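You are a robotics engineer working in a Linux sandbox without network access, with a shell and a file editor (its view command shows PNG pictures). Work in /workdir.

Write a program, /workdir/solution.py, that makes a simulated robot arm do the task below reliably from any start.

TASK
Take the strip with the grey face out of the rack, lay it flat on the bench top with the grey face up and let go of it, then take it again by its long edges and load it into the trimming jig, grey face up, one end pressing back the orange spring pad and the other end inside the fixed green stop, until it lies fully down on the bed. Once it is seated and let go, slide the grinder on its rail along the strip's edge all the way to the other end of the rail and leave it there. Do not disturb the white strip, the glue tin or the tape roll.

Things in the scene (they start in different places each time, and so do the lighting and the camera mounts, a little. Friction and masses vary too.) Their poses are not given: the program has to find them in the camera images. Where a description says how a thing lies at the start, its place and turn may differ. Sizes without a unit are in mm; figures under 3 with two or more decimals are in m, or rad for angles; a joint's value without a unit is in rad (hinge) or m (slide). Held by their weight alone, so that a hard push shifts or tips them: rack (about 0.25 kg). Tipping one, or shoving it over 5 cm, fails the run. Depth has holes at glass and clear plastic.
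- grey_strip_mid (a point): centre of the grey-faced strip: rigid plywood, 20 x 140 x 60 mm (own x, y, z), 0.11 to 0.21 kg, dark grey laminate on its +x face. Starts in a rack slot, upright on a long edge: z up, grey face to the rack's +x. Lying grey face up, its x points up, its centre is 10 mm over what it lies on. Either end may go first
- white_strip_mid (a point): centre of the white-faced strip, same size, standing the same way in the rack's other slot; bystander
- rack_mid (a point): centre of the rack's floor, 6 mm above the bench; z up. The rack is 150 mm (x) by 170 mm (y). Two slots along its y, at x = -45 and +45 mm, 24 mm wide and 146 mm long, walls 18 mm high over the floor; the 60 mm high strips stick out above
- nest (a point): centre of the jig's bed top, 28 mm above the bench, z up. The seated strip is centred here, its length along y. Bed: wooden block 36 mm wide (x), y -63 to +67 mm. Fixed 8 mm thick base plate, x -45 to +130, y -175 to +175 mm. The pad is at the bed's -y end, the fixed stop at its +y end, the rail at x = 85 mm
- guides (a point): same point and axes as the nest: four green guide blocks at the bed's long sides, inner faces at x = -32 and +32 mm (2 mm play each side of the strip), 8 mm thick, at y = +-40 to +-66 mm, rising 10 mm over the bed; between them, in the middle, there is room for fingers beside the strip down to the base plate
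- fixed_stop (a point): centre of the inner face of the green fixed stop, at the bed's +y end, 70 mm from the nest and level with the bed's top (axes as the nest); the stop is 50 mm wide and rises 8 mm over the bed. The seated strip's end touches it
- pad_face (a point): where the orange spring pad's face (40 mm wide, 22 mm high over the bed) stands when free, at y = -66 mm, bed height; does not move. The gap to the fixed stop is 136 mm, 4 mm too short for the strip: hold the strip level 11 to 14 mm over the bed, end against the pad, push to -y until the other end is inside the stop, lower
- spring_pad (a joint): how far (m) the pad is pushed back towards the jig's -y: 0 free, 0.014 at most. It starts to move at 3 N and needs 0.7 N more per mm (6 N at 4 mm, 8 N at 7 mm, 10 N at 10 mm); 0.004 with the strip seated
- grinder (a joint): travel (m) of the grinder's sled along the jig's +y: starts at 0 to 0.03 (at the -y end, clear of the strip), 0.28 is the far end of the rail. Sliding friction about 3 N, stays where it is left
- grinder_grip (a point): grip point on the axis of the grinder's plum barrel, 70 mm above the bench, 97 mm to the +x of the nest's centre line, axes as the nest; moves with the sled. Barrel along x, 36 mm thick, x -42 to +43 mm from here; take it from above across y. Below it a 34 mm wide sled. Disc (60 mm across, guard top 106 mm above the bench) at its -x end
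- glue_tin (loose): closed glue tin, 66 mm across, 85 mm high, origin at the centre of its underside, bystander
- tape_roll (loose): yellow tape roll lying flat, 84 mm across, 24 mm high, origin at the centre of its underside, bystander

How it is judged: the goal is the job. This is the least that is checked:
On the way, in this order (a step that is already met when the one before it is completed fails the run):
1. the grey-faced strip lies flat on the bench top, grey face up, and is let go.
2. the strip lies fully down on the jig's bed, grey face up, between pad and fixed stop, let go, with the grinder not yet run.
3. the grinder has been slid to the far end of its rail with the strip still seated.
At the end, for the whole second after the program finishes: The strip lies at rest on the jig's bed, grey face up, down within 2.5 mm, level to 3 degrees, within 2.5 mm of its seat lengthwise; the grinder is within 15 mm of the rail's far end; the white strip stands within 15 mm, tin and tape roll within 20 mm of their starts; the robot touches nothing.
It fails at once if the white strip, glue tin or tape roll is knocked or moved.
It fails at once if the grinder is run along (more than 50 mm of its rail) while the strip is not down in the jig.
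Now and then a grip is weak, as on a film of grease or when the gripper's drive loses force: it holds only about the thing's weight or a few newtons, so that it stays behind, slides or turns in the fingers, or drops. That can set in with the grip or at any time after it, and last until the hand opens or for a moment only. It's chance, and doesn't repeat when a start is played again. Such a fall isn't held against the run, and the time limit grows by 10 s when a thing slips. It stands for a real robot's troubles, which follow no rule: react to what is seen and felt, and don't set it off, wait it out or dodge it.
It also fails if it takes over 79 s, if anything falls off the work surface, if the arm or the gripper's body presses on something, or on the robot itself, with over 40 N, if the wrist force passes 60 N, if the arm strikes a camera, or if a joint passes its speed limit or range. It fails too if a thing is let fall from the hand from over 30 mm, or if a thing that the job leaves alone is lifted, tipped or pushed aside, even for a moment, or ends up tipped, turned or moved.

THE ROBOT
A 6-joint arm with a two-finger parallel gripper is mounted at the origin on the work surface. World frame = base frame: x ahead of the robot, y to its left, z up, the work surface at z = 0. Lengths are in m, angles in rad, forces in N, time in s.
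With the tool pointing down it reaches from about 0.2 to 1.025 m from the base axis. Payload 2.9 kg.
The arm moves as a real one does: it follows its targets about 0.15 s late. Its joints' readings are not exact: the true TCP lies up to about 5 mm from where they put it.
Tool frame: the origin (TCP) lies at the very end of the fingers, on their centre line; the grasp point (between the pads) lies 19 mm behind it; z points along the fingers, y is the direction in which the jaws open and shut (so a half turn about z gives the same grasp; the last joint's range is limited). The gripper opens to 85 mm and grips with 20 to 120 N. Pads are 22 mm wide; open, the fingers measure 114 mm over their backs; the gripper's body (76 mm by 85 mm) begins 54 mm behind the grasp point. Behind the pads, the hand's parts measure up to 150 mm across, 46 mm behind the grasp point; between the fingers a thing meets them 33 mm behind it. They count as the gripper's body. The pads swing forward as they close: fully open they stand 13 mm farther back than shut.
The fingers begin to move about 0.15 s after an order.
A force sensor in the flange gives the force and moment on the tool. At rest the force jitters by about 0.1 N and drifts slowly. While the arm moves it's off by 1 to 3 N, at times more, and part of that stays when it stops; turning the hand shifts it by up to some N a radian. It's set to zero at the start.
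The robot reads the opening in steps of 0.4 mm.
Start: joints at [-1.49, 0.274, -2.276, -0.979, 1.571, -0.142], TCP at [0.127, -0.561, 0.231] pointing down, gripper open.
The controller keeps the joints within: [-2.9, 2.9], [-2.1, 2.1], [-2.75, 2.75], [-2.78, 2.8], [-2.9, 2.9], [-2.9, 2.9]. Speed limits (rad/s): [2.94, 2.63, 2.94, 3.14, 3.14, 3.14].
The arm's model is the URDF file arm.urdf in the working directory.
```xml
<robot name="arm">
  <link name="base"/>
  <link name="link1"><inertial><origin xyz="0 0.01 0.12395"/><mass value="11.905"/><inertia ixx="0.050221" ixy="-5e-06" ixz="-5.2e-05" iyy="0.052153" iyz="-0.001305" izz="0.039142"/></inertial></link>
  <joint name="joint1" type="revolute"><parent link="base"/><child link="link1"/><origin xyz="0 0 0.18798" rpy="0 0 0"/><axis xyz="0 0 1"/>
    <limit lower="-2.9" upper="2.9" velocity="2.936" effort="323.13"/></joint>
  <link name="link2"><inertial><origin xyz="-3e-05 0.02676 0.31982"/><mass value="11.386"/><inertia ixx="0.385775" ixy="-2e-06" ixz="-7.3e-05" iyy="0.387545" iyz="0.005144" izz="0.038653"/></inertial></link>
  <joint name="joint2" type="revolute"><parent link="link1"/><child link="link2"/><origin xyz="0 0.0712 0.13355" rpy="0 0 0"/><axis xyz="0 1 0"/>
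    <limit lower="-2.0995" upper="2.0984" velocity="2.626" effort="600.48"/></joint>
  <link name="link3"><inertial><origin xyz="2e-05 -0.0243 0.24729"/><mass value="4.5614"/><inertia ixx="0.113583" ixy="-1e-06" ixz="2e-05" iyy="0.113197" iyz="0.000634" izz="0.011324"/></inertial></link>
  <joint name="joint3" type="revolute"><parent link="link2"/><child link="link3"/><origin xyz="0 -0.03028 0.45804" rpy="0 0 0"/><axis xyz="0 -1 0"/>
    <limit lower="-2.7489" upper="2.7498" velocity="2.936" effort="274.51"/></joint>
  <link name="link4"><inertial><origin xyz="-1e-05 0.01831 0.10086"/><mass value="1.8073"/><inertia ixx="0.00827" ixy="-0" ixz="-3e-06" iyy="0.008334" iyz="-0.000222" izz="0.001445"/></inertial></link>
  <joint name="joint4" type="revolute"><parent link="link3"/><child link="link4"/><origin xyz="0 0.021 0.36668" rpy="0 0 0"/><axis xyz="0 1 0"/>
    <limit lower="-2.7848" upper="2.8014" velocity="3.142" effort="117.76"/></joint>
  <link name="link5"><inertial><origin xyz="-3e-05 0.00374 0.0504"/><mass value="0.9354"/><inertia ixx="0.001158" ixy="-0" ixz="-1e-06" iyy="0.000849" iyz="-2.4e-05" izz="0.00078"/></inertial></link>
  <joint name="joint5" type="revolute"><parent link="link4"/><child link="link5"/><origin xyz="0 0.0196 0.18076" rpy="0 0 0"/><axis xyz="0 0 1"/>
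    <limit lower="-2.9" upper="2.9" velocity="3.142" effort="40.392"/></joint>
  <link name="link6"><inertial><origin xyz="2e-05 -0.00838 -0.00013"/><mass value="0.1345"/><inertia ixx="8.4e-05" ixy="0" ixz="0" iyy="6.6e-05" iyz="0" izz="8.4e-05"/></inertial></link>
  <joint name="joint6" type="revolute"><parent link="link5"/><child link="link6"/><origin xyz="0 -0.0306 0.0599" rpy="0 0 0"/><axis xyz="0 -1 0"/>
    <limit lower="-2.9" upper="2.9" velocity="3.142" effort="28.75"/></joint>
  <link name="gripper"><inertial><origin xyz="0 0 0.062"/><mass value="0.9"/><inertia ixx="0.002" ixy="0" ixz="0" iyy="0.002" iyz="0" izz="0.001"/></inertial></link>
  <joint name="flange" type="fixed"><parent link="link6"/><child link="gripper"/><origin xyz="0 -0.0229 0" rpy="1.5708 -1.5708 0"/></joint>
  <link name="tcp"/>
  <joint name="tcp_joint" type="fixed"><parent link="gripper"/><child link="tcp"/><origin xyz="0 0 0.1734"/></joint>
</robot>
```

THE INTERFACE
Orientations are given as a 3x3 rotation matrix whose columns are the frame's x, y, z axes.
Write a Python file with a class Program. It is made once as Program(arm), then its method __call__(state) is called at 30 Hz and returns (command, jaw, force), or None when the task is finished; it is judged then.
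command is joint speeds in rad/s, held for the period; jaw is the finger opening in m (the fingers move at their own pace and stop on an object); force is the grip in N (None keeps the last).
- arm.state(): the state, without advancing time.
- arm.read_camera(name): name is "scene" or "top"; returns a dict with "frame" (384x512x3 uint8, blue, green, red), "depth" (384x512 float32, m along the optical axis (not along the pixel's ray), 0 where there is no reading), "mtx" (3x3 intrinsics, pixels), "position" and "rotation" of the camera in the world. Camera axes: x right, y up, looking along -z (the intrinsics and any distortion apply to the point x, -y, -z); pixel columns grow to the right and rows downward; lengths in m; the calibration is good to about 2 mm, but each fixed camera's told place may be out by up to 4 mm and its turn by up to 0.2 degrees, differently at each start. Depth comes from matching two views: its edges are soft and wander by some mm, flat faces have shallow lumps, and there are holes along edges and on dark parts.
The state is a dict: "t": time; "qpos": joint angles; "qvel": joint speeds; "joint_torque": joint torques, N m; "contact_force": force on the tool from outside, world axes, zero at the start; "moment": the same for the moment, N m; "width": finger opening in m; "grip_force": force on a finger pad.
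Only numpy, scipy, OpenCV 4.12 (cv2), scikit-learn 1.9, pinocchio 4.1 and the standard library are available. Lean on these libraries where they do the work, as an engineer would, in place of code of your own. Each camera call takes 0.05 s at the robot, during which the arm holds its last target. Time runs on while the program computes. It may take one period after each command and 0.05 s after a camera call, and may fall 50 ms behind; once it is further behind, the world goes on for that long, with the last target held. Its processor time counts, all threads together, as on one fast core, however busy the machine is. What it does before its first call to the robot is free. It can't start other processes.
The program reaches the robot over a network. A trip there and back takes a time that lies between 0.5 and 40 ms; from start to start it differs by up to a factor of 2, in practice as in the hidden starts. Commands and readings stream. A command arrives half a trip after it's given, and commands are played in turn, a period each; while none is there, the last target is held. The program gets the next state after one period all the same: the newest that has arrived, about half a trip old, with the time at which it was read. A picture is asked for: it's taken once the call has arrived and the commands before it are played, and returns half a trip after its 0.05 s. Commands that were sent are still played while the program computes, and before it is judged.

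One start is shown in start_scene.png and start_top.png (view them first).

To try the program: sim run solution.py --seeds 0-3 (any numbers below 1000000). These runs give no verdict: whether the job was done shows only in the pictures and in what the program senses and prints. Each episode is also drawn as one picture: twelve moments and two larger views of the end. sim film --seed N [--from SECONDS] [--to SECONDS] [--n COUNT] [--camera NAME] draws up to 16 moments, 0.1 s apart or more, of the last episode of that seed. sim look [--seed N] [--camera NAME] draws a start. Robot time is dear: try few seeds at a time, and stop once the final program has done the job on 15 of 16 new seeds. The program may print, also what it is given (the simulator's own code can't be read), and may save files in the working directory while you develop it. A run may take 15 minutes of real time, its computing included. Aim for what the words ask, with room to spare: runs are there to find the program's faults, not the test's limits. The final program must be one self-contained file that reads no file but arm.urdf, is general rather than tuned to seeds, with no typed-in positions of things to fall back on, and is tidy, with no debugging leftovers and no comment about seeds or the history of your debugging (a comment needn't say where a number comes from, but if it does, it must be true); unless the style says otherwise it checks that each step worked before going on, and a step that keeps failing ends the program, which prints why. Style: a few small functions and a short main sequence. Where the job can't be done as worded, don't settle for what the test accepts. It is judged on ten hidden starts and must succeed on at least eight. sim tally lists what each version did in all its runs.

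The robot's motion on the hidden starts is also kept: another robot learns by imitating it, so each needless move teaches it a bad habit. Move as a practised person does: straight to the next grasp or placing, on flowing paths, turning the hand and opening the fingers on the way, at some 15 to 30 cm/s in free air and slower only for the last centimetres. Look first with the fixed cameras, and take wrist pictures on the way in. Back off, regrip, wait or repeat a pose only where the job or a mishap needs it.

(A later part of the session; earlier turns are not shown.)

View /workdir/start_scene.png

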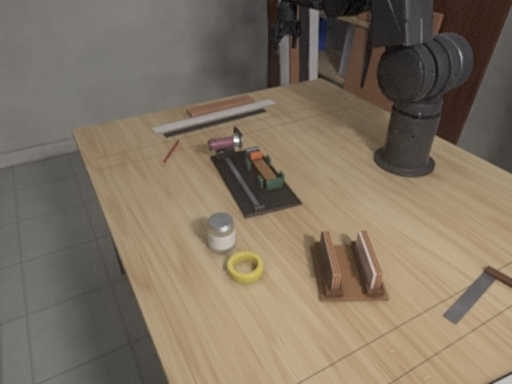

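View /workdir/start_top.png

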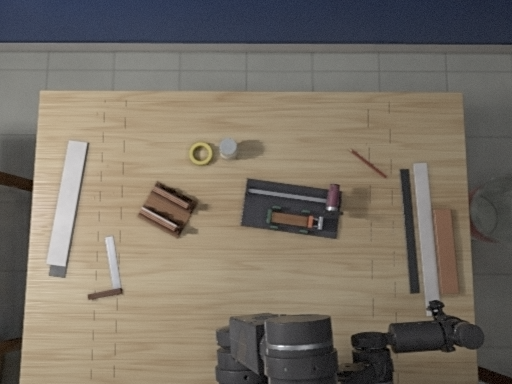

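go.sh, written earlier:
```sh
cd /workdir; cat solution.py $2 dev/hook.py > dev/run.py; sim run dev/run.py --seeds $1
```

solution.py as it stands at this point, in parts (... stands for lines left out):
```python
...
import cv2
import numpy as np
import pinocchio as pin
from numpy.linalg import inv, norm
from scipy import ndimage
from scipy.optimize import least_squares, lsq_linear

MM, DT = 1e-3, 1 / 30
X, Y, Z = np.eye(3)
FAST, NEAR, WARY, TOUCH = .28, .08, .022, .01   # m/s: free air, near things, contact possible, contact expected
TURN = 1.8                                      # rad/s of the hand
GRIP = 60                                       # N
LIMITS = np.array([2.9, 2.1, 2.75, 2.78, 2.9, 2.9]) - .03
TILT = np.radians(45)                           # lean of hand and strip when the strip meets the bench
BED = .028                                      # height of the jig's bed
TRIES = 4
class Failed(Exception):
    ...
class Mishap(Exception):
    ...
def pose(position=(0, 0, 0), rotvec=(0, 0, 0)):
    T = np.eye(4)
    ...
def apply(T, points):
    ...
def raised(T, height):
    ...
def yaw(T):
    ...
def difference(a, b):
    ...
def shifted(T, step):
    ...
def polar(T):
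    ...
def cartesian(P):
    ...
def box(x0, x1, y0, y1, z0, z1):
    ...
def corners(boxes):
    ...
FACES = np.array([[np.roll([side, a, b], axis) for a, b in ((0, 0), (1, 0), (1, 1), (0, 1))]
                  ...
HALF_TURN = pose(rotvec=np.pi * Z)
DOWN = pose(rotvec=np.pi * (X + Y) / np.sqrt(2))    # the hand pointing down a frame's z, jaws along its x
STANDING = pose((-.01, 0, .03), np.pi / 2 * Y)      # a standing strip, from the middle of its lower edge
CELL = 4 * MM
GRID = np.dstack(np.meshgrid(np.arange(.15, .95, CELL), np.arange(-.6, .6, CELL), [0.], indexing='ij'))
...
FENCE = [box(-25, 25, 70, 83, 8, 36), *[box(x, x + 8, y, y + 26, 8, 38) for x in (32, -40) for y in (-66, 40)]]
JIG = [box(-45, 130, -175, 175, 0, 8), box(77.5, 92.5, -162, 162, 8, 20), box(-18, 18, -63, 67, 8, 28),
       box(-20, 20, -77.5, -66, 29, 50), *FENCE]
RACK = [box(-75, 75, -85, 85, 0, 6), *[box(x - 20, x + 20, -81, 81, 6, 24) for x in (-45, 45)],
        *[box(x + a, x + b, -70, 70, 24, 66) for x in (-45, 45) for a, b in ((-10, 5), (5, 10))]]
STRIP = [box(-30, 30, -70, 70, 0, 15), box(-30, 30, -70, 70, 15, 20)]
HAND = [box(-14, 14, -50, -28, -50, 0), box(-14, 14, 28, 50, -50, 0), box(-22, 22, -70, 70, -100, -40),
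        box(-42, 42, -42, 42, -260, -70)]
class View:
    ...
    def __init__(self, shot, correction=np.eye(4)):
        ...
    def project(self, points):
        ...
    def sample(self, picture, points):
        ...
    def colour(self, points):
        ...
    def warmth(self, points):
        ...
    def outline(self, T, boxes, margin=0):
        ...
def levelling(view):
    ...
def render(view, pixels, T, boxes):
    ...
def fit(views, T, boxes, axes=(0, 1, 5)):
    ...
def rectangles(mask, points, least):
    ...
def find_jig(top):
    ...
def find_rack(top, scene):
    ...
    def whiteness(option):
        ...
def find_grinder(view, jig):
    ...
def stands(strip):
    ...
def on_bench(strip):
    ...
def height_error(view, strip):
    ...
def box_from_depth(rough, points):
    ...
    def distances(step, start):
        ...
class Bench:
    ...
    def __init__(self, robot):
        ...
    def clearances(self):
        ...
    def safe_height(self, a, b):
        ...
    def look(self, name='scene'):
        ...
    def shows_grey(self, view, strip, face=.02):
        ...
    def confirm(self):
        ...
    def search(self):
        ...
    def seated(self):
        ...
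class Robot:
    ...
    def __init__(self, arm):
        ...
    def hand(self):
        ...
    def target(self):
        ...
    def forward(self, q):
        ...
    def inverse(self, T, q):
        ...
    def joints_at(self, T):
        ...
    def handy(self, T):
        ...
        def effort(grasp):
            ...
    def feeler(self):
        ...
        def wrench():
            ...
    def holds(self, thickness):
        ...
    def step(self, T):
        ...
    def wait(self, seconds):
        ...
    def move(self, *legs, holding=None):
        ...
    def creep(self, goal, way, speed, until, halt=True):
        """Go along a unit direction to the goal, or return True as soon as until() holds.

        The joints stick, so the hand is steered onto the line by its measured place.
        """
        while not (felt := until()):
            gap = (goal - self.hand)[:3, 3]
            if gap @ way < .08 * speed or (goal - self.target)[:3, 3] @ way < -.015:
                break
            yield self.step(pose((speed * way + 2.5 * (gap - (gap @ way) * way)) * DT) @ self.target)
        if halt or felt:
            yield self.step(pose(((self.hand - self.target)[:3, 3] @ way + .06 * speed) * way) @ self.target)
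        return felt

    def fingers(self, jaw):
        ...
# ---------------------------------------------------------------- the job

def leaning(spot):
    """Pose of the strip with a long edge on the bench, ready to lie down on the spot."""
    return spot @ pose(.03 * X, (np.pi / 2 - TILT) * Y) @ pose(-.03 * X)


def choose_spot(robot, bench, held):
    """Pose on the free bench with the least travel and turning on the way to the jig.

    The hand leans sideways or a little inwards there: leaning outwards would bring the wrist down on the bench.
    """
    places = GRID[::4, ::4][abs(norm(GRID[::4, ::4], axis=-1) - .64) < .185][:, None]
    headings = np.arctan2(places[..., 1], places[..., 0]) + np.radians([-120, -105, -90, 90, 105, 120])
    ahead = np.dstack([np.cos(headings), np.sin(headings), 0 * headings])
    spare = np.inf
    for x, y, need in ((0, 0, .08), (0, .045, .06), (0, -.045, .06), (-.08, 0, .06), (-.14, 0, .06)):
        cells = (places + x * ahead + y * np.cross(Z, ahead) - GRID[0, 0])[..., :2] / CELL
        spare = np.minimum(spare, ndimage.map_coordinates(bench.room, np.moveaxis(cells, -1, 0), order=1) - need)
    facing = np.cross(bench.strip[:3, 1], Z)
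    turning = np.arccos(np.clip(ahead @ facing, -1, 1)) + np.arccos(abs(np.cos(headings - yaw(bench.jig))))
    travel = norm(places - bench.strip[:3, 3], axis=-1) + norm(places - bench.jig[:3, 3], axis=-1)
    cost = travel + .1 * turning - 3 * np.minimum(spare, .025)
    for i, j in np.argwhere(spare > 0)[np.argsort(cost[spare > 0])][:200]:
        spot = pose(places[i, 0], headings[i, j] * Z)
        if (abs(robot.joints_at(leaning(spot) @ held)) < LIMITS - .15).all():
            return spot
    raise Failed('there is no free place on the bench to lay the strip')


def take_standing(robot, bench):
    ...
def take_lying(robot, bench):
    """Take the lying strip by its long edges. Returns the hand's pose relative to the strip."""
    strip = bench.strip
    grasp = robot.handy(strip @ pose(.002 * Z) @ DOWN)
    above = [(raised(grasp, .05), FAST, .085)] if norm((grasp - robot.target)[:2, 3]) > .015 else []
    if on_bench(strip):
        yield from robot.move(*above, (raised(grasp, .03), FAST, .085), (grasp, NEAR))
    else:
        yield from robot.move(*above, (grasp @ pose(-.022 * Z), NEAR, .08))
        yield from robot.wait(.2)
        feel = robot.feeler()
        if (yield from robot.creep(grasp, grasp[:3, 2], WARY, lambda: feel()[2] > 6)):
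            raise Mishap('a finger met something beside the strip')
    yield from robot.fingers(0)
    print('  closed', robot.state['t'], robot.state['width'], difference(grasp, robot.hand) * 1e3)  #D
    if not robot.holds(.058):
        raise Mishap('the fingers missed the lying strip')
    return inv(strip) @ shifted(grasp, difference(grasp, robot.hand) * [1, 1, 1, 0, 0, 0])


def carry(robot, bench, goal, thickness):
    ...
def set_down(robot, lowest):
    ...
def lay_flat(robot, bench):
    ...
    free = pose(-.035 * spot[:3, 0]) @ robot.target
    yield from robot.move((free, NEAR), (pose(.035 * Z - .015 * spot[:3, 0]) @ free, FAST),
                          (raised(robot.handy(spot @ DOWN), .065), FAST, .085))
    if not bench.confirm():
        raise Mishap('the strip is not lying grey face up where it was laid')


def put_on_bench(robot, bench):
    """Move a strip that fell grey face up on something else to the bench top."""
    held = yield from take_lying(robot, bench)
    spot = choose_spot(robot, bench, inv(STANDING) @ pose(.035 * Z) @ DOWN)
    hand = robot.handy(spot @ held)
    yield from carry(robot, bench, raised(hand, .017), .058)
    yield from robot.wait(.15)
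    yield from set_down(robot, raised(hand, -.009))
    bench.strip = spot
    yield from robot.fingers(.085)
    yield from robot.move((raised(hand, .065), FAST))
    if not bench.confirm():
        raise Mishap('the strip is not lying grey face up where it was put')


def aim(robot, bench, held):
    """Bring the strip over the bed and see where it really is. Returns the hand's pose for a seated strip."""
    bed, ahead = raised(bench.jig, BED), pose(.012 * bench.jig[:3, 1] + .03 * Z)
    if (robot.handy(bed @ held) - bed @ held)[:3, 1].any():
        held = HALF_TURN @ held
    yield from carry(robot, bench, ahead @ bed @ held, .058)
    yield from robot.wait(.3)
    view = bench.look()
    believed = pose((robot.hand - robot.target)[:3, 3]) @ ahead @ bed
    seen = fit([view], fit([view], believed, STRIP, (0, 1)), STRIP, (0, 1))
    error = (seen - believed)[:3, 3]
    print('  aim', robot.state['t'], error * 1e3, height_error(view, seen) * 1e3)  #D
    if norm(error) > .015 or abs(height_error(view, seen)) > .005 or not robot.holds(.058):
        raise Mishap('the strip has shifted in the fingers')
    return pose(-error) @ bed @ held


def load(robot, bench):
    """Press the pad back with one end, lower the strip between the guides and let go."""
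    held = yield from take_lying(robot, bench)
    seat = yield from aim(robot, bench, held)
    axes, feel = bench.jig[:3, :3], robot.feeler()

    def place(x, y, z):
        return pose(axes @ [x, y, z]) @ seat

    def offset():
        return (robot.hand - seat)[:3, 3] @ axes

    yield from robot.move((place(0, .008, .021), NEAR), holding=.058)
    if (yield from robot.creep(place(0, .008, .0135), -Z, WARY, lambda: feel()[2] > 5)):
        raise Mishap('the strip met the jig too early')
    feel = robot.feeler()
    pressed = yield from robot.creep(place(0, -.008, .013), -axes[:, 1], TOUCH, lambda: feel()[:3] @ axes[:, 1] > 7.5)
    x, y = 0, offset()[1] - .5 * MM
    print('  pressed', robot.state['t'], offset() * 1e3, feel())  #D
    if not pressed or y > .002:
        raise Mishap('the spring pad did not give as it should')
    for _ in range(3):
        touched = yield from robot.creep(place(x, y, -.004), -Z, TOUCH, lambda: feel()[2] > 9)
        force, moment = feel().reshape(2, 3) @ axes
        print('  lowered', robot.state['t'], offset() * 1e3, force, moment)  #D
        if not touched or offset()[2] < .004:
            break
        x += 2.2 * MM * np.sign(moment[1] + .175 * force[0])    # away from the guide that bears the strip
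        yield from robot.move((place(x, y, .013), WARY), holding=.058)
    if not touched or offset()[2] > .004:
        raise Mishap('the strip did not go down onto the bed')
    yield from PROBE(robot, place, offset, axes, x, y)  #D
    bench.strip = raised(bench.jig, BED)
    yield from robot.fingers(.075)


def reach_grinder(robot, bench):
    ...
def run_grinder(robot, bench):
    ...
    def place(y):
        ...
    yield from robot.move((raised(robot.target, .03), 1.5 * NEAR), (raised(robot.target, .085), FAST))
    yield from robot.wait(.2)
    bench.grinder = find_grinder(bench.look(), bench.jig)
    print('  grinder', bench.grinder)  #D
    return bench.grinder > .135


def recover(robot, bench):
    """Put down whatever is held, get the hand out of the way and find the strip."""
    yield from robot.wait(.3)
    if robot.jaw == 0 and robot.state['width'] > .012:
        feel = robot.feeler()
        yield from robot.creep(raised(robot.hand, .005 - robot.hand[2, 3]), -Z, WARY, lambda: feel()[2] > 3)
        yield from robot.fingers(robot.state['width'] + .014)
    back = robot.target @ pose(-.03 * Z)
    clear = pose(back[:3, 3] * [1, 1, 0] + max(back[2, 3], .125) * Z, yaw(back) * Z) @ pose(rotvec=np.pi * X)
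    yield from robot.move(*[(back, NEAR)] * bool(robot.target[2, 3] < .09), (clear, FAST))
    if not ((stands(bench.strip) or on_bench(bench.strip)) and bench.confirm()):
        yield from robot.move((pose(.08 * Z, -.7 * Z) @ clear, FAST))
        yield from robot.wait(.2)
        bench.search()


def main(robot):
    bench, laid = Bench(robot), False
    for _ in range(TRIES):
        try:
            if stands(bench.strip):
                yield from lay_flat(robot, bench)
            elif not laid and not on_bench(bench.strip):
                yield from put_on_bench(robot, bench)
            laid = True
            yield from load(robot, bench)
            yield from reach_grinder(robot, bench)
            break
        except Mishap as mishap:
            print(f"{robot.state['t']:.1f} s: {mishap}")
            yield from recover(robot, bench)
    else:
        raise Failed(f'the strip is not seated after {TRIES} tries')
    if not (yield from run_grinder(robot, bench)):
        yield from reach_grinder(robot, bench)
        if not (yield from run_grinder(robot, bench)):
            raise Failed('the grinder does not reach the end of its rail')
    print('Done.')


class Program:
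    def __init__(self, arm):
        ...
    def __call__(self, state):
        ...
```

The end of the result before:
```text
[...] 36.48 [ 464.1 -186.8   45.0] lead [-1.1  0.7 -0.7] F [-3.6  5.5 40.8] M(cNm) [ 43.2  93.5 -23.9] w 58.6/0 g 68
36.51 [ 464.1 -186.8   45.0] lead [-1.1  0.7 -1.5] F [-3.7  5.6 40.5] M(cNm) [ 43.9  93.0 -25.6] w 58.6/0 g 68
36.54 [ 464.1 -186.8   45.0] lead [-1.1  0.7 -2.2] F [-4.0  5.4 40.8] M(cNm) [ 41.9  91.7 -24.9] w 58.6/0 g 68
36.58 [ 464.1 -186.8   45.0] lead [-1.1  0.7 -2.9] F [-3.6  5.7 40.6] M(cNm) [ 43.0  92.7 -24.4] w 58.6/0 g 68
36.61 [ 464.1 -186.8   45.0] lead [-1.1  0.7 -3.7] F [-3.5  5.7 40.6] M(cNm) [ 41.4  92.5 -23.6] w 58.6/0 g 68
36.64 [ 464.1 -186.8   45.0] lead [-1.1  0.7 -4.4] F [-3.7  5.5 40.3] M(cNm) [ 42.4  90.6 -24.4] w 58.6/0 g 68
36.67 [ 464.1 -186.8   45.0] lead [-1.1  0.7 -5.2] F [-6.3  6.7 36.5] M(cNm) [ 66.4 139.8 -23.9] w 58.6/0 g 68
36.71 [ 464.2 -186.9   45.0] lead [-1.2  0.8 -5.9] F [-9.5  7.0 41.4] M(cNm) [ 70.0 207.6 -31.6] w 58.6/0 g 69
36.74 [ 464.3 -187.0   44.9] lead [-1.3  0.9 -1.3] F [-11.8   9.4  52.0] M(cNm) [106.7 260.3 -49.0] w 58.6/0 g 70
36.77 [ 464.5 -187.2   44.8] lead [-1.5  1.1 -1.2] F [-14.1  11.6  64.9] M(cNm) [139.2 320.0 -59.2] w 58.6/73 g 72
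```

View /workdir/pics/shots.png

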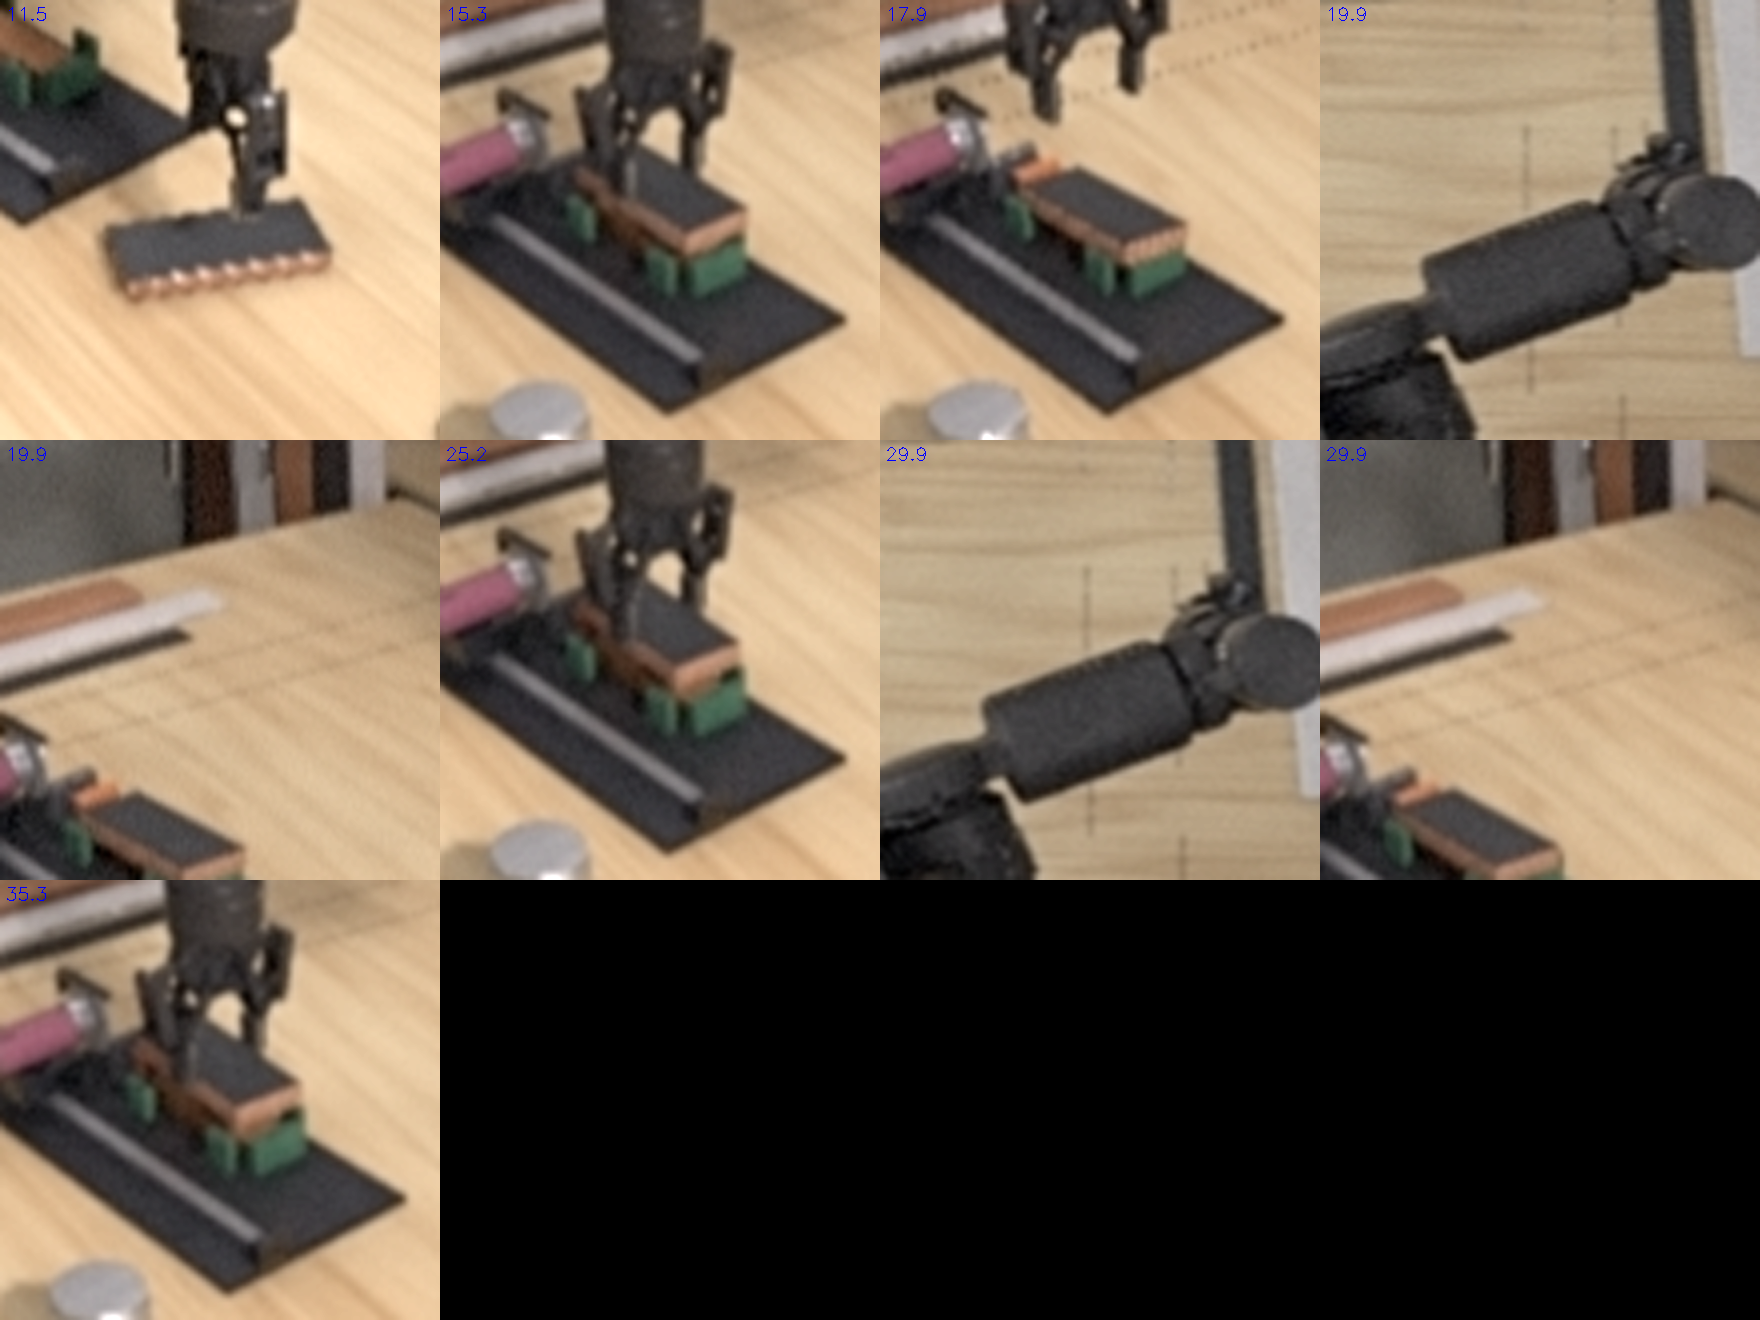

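```bash
cd /workdir; cat > dev/replay.py <<'E'
import sys,pickle; sys.path.insert(0,'dev')
from src import *
np.set_printoptions(precision=4,suppress=True,linewidth=200)
def load(k):
    log,shots=pickle.load(open(f'data/run{k}.pkl','rb'));ts=np.array([l[0]['t'] for l in log])
    class A:
        i=0
        def state(s): return log[0][0]
        def read_camera(s,n):
            x=shots[s.i];s.i+=1;assert x[0]==n;r.state=log[min(np.searchsorted(ts,x[2]),len(log)-1)][0];return x[1]
    a=A();r=Robot(a);return a,r,Bench(r),shots
def draw(v,T,B=STRIP,h=40,z=8):
    c=np.round(v.project(T[:3,3]));im=cv2.resize(cv2.getRectSubPix(np.clip(v.image*1.5,0,255).astype('u1'),(2*h+1,2*h+1),tuple(map(float,c))),None,fx=z,fy=z,interpolation=cv2.INTER_CUBIC)
    for q in v.project(apply(T,corners(B[-1:]))).reshape(-1,4,2)[[5]]: cv2.polylines(im,[np.int32((q-c+h+.5)*z)],1,(0,255,255))
    return im
if __name__=='__main__':
    a,r,b,shots=load(int(sys.argv[1]));o=[]
    for i,s in enumerate(shots):
        if i and s[0]=='top':
            a.i=i
            try: b.search()
            except Failed as e: print(e)
            a.i=i;o.append(np.vstack([draw(b.look(n),b.strip) for n in ('top','scene')]))
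    cv2.imwrite('pics/search.png',np.hstack(o))
E
python dev/replay.py 3
```

View /workdir/pics/search.png

```text
  search 566 [ 0.9309  3.609   3.9629 -2.5513  1.2957 -0.0372] [ 0.4799 -0.1726  0.0345] [-0.0834 -0.0915  0.9923] [0.0046 0.0178 0.0345]
  search 589 [ 4.0471  1.2517  1.7779 -0.623  -2.2545  1.5999] [ 0.4814 -0.1793  0.0343] [-0.0757 -0.0898  0.9931] [0.0052 0.0109 0.0343]
```

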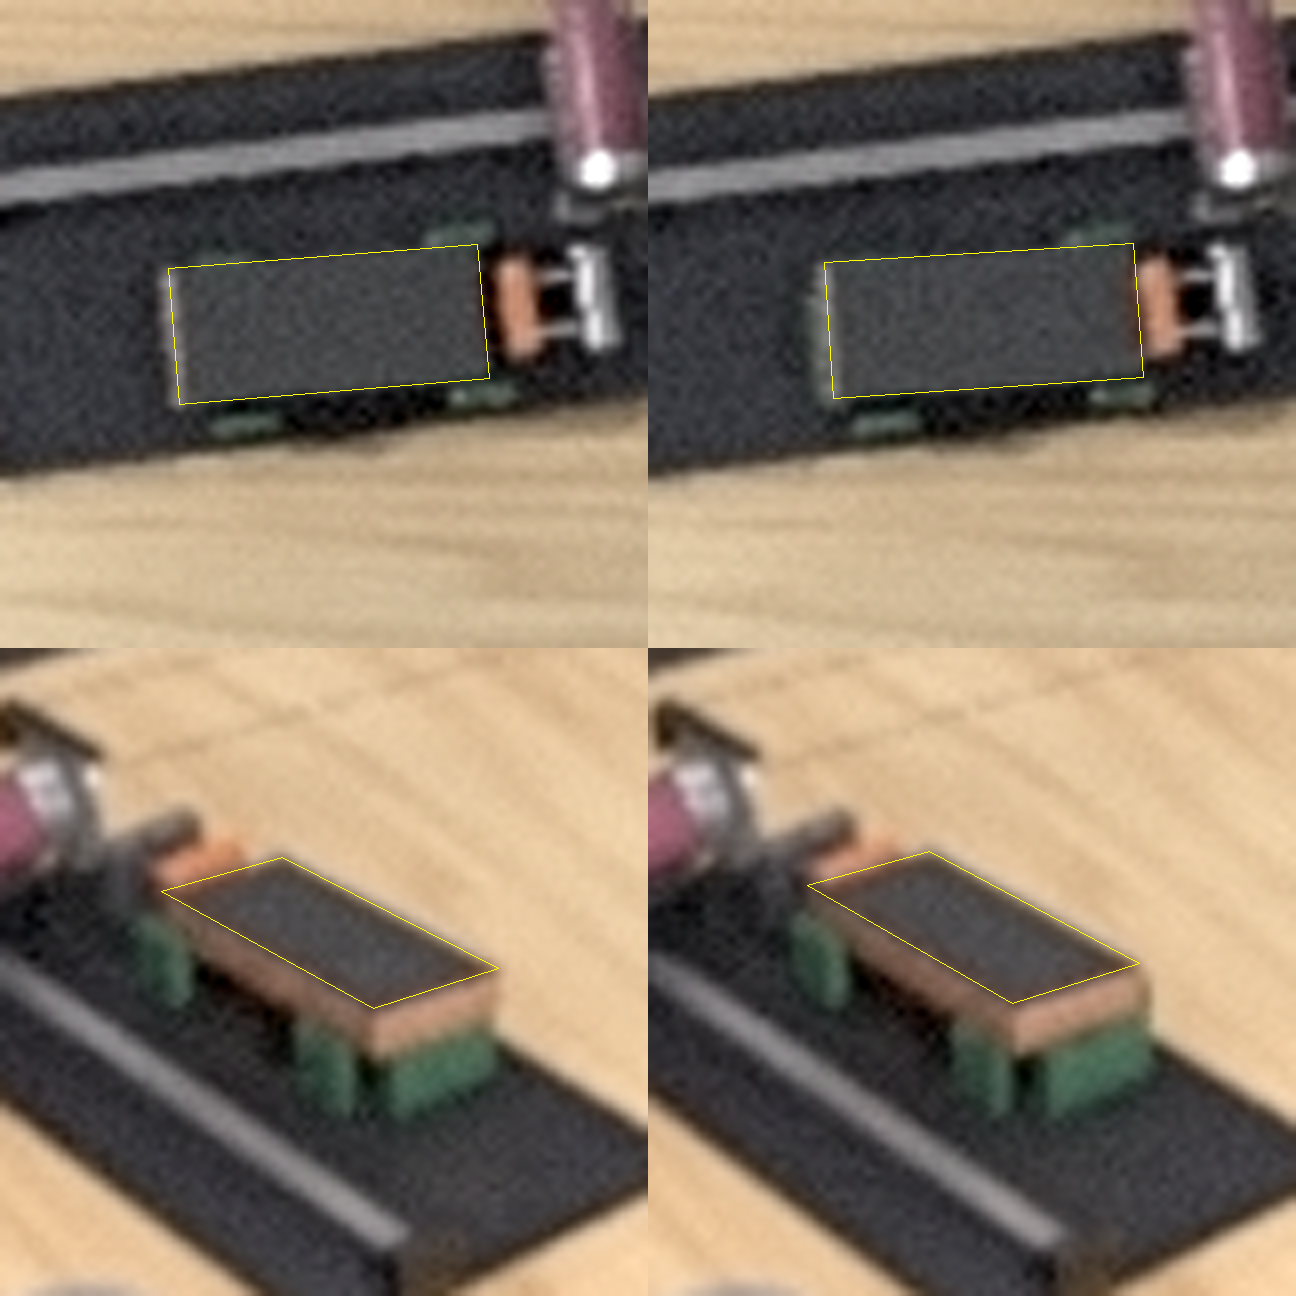

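```bash
cd /workdir; python - <<'E'
s=open('dev/src.py').read()
def rep(a,b):
    global s
    assert a in s,a
    s=s.replace(a,b)
rep(".28, .08, .022, .01 ",".28, .08, .016, .01 ")
rep('''        if halt or felt:
            yield self.step(pose(((self.hand - self.target)[:3, 3] @ way + .06 * speed) * way) @ self.target)
''','''        if halt or felt:
            lead = (self.target - self.hand)[:3, 3] @ way
            yield self.step(pose(-(lead + (.1 * speed if felt else 0)) * way) @ self.target)
''')
rep("strip @ pose(.002 * Z) @ DOWN","strip @ pose(MM * Z) @ DOWN")
a=s.index("def put_on_bench");b=s.index("def aim(")
s=s[:a]+'''def put_back(robot, bench, spot):
    """Put a strip held by its long edges down on the bench, where it comes to lie level."""
    hand = robot.handy(spot @ DOWN)
    yield from carry(robot, bench, raised(hand, .028), .058)
    yield from robot.wait(.15)
    yield from set_down(robot, raised(hand, -.009))
    bench.strip = spot
    yield from robot.fingers(.085)
    yield from robot.move((raised(hand, .065), FAST))
    if not bench.confirm():
        raise Mishap('the strip is not lying grey face up where it was put')


'''+s[b:]
rep('''Returns the hand's pose for a seated strip."""''','''Returns the hand's pose for a seated strip,
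    or None if the strip has shifted in the fingers."""''')
rep('''    if norm(error) > .015 or abs(height_error(view, seen)) > .005 or not robot.holds(.058):
        raise Mishap('the strip has shifted in the fingers')
    return pose(-error) @ bed @ held
''','''    if norm(error) < .013 and abs(height_error(view, seen)) < .005:
        return pose(-error) @ bed @ held
''')
rep('''def load(robot, bench):
    """Press the pad back with one end, lower the strip between the guides and let go."""
    held = yield from take_lying(robot, bench)
    seat = yield from aim(robot, bench, held)
''','''def load(robot, bench, seat):
    """Press the pad back with one end, lower the strip between the guides and let go."""
''')
rep('''    yield from robot.move((place(0, .008, .021), NEAR), holding=.058)
    if (yield from robot.creep(place(0, .008, .0135), -Z, WARY, lambda: feel()[2] > 5)):''','''    yield from robot.move((place(0, .01, .022), NEAR), holding=.058)
    if (yield from robot.creep(place(0, .01, .0135), -Z, WARY, lambda: feel()[2] > 4)):''')
rep("place(0, -.008, .013), -axes[:, 1], TOUCH,","place(0, -.009, .013), -axes[:, 1], WARY,")
rep('''    if not pressed or y > .002:
        raise''','''    if not pressed or y > .003:
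        yield from set_down(robot, place(x, y, -.004))
        raise''')
a=s.index("def recover");b=s.index("    back = robot.target")
s=s[:a]+'''def recover(robot, bench):
    """Let go, get the hand out of the way and find the strip."""
    yield from robot.fingers(min(max(robot.state['width'] + .014, .032), .078))
'''+s[b:]
a=s.index("def main(");b=s.index("    if not (yield from run_grinder")
s=s[:a]+'''def seat_strip(robot, bench):
    """One try, from wherever the strip is. Returns whether it is seated and the hand is at the grinder."""
    if stands(bench.strip):
        yield from lay_flat(robot, bench)
    elif not on_bench(bench.strip):
        yield from take_lying(robot, bench)
        yield from put_back(robot, bench, choose_spot(robot, bench))
    held = yield from take_lying(robot, bench)
    seat = yield from aim(robot, bench, held)
    if seat is None:
        print('The strip has shifted in the fingers.')
        yield from put_back(robot, bench, bench.strip)
        return False
    yield from load(robot, bench, seat)
    yield from reach_grinder(robot, bench)
    return True


def main(robot):
    bench = Bench(robot)
    for _ in range(TRIES):
        try:
            if (yield from seat_strip(robot, bench)):
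                break
        except Mishap as mishap:
            print(f"{robot.state['t']:.1f} s: {mishap}")
            yield from recover(robot, bench)
    else:
        raise Failed(f'the strip is not seated after {TRIES} tries')
'''+s[b:]
rep("def choose_spot(robot, bench, held):","def choose_spot(robot, bench, held=None):")
rep("        if (abs(robot.joints_at(","        if held is None or (abs(robot.joints_at(")
rep("    facing = np.cross(bench.strip[:3, 1], Z)\n","    facing = np.cross(bench.strip[:3, 1], Z) * (np.sign(-bench.strip[2, 0]) or 1)\n")
open('dev/src.py','w').write(s)
E
python - <<'E'
import sys; sys.path.insert(0,'/workdir/dev')
from src import *
print(STANDING.round(2)); print((leaning(np.eye(4))).round(3))
E
bash dev/go.sh 2-3 dev/probe.py
```

```text
[[ 0.    0.    1.   -0.01]
 [ 0.    1.    0.    0.  ]
 [-1.    0.    0.    0.03]
 [ 0.    0.    0.    1.  ]]
[[ 0.707  0.     0.707  0.009]
 [ 0.     1.     0.     0.   ]
 [-0.707  0.     0.707  0.021]
 [ 0.     0.     0.     1.   ]]
seed 2: ran (33.93 s, 0.44 s of it while the program computed)
  peaks (forces smoothed over 0.04 s; joint_speed as a share of its limit): {'wrist_N': 25.12, 'joint_speed': 0.77}
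  printed:
    log 4
      closed 6.3167 0.019007999999999997 [-0.7921  0.0052 -1.5256 -0.0594  0.1736  0.0403]
      spot [0.486 0.104] -107.9213462894871
      touch 10.15 [-1.0425 -0.5834  1.4774]
      confirm [ 3.409  -0.4657  0.      0.     -0.     -0.4684] -0.0005177450180053715
      closed 13.3083 0.058212 [ 1.057   0.0783  1.4804  0.2634 -4.1111  1.1413]
      aim 15.7083 [4.1747 4.2614 0.    ] 1.1085482282309767
      pressed 17.8 [ 0.7201 -3.2394 15.335 ] [-2.2955  7.6996 -0.6776  1.4558  0.4716  0.0292]
      lowered 19.6667 [-0.2316 -2.4605  0.7006] [ 0.4317 11.8687 15.0774] [1.5832 0.1334 0.1275]
      WALLS [3.1343 3.0122] centre 3.073217639614708
      seated [-2.5274  2.3559  0.    ] -0.0026017125248909007 [-2.4554  2.3196  0.0201  1.4191 -0.      0.    ]
      end 31.1583 [102.4843 141.7556  55.4871] [  3.3923 -13.5099  -7.7271  -2.3517  -0.6346   0.0515]
      grinder 0.1425000000000003
    Done.
seed 3: ran (33.28 s, 0.27 s of it while the program computed)
  peaks (forces smoothed over 0.04 s; joint_speed as a share of its limit): {'wrist_N': 34.82, 'joint_speed': 0.56}
  printed:
    log 5
      closed 5.5417 0.019007999999999997 [ 0.1757  0.5459  1.0341 -0.0056 -0.0185 -0.0049]
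      spot [0.726 0.264] -70.01689347809997
      touch 9.0083 [0.2129 0.0386 0.9406]
      confirm [ 2.4813 -8.4668  0.      0.      0.      0.4503] 0.000492581650614738
      closed 12.2 0.058212 [ 1.3578  0.2446  1.7001  1.3328 -3.9875 -0.2534]
      aim 15.3 [4.9051 1.0867 0.    ] -0.6747747623952194
      pressed 17.1 [ 0.708   0.5852 14.3255] [ 0.4975  7.7318 -1.5399  1.4998 -0.0964  0.1153]
      lowered 19.1333 [-0.4193  0.3232  0.934 ] [-0.9668  9.7967 28.7312] [1.6065 0.5247 0.5548]
      WALLS [2.8963 2.8774] centre 2.886831999410881
      seated [-1.9229  1.5214  0.    ] 0.0010496940910816183 [-1.9161  1.5661  0.0038  0.3033 -0.      0.    ]
      end 30.525 [102.7964 143.26    55.7749] [ -0.7388 -15.572   -6.6278  -2.6824   0.2164   0.0196]
      grinder 0.1405000000000003
    Done.
seed 2 drawn, picture: /workdir/pics/film_18_2.png
seed 3 drawn, picture: /workdir/pics/film_18_3.png
2 run
```

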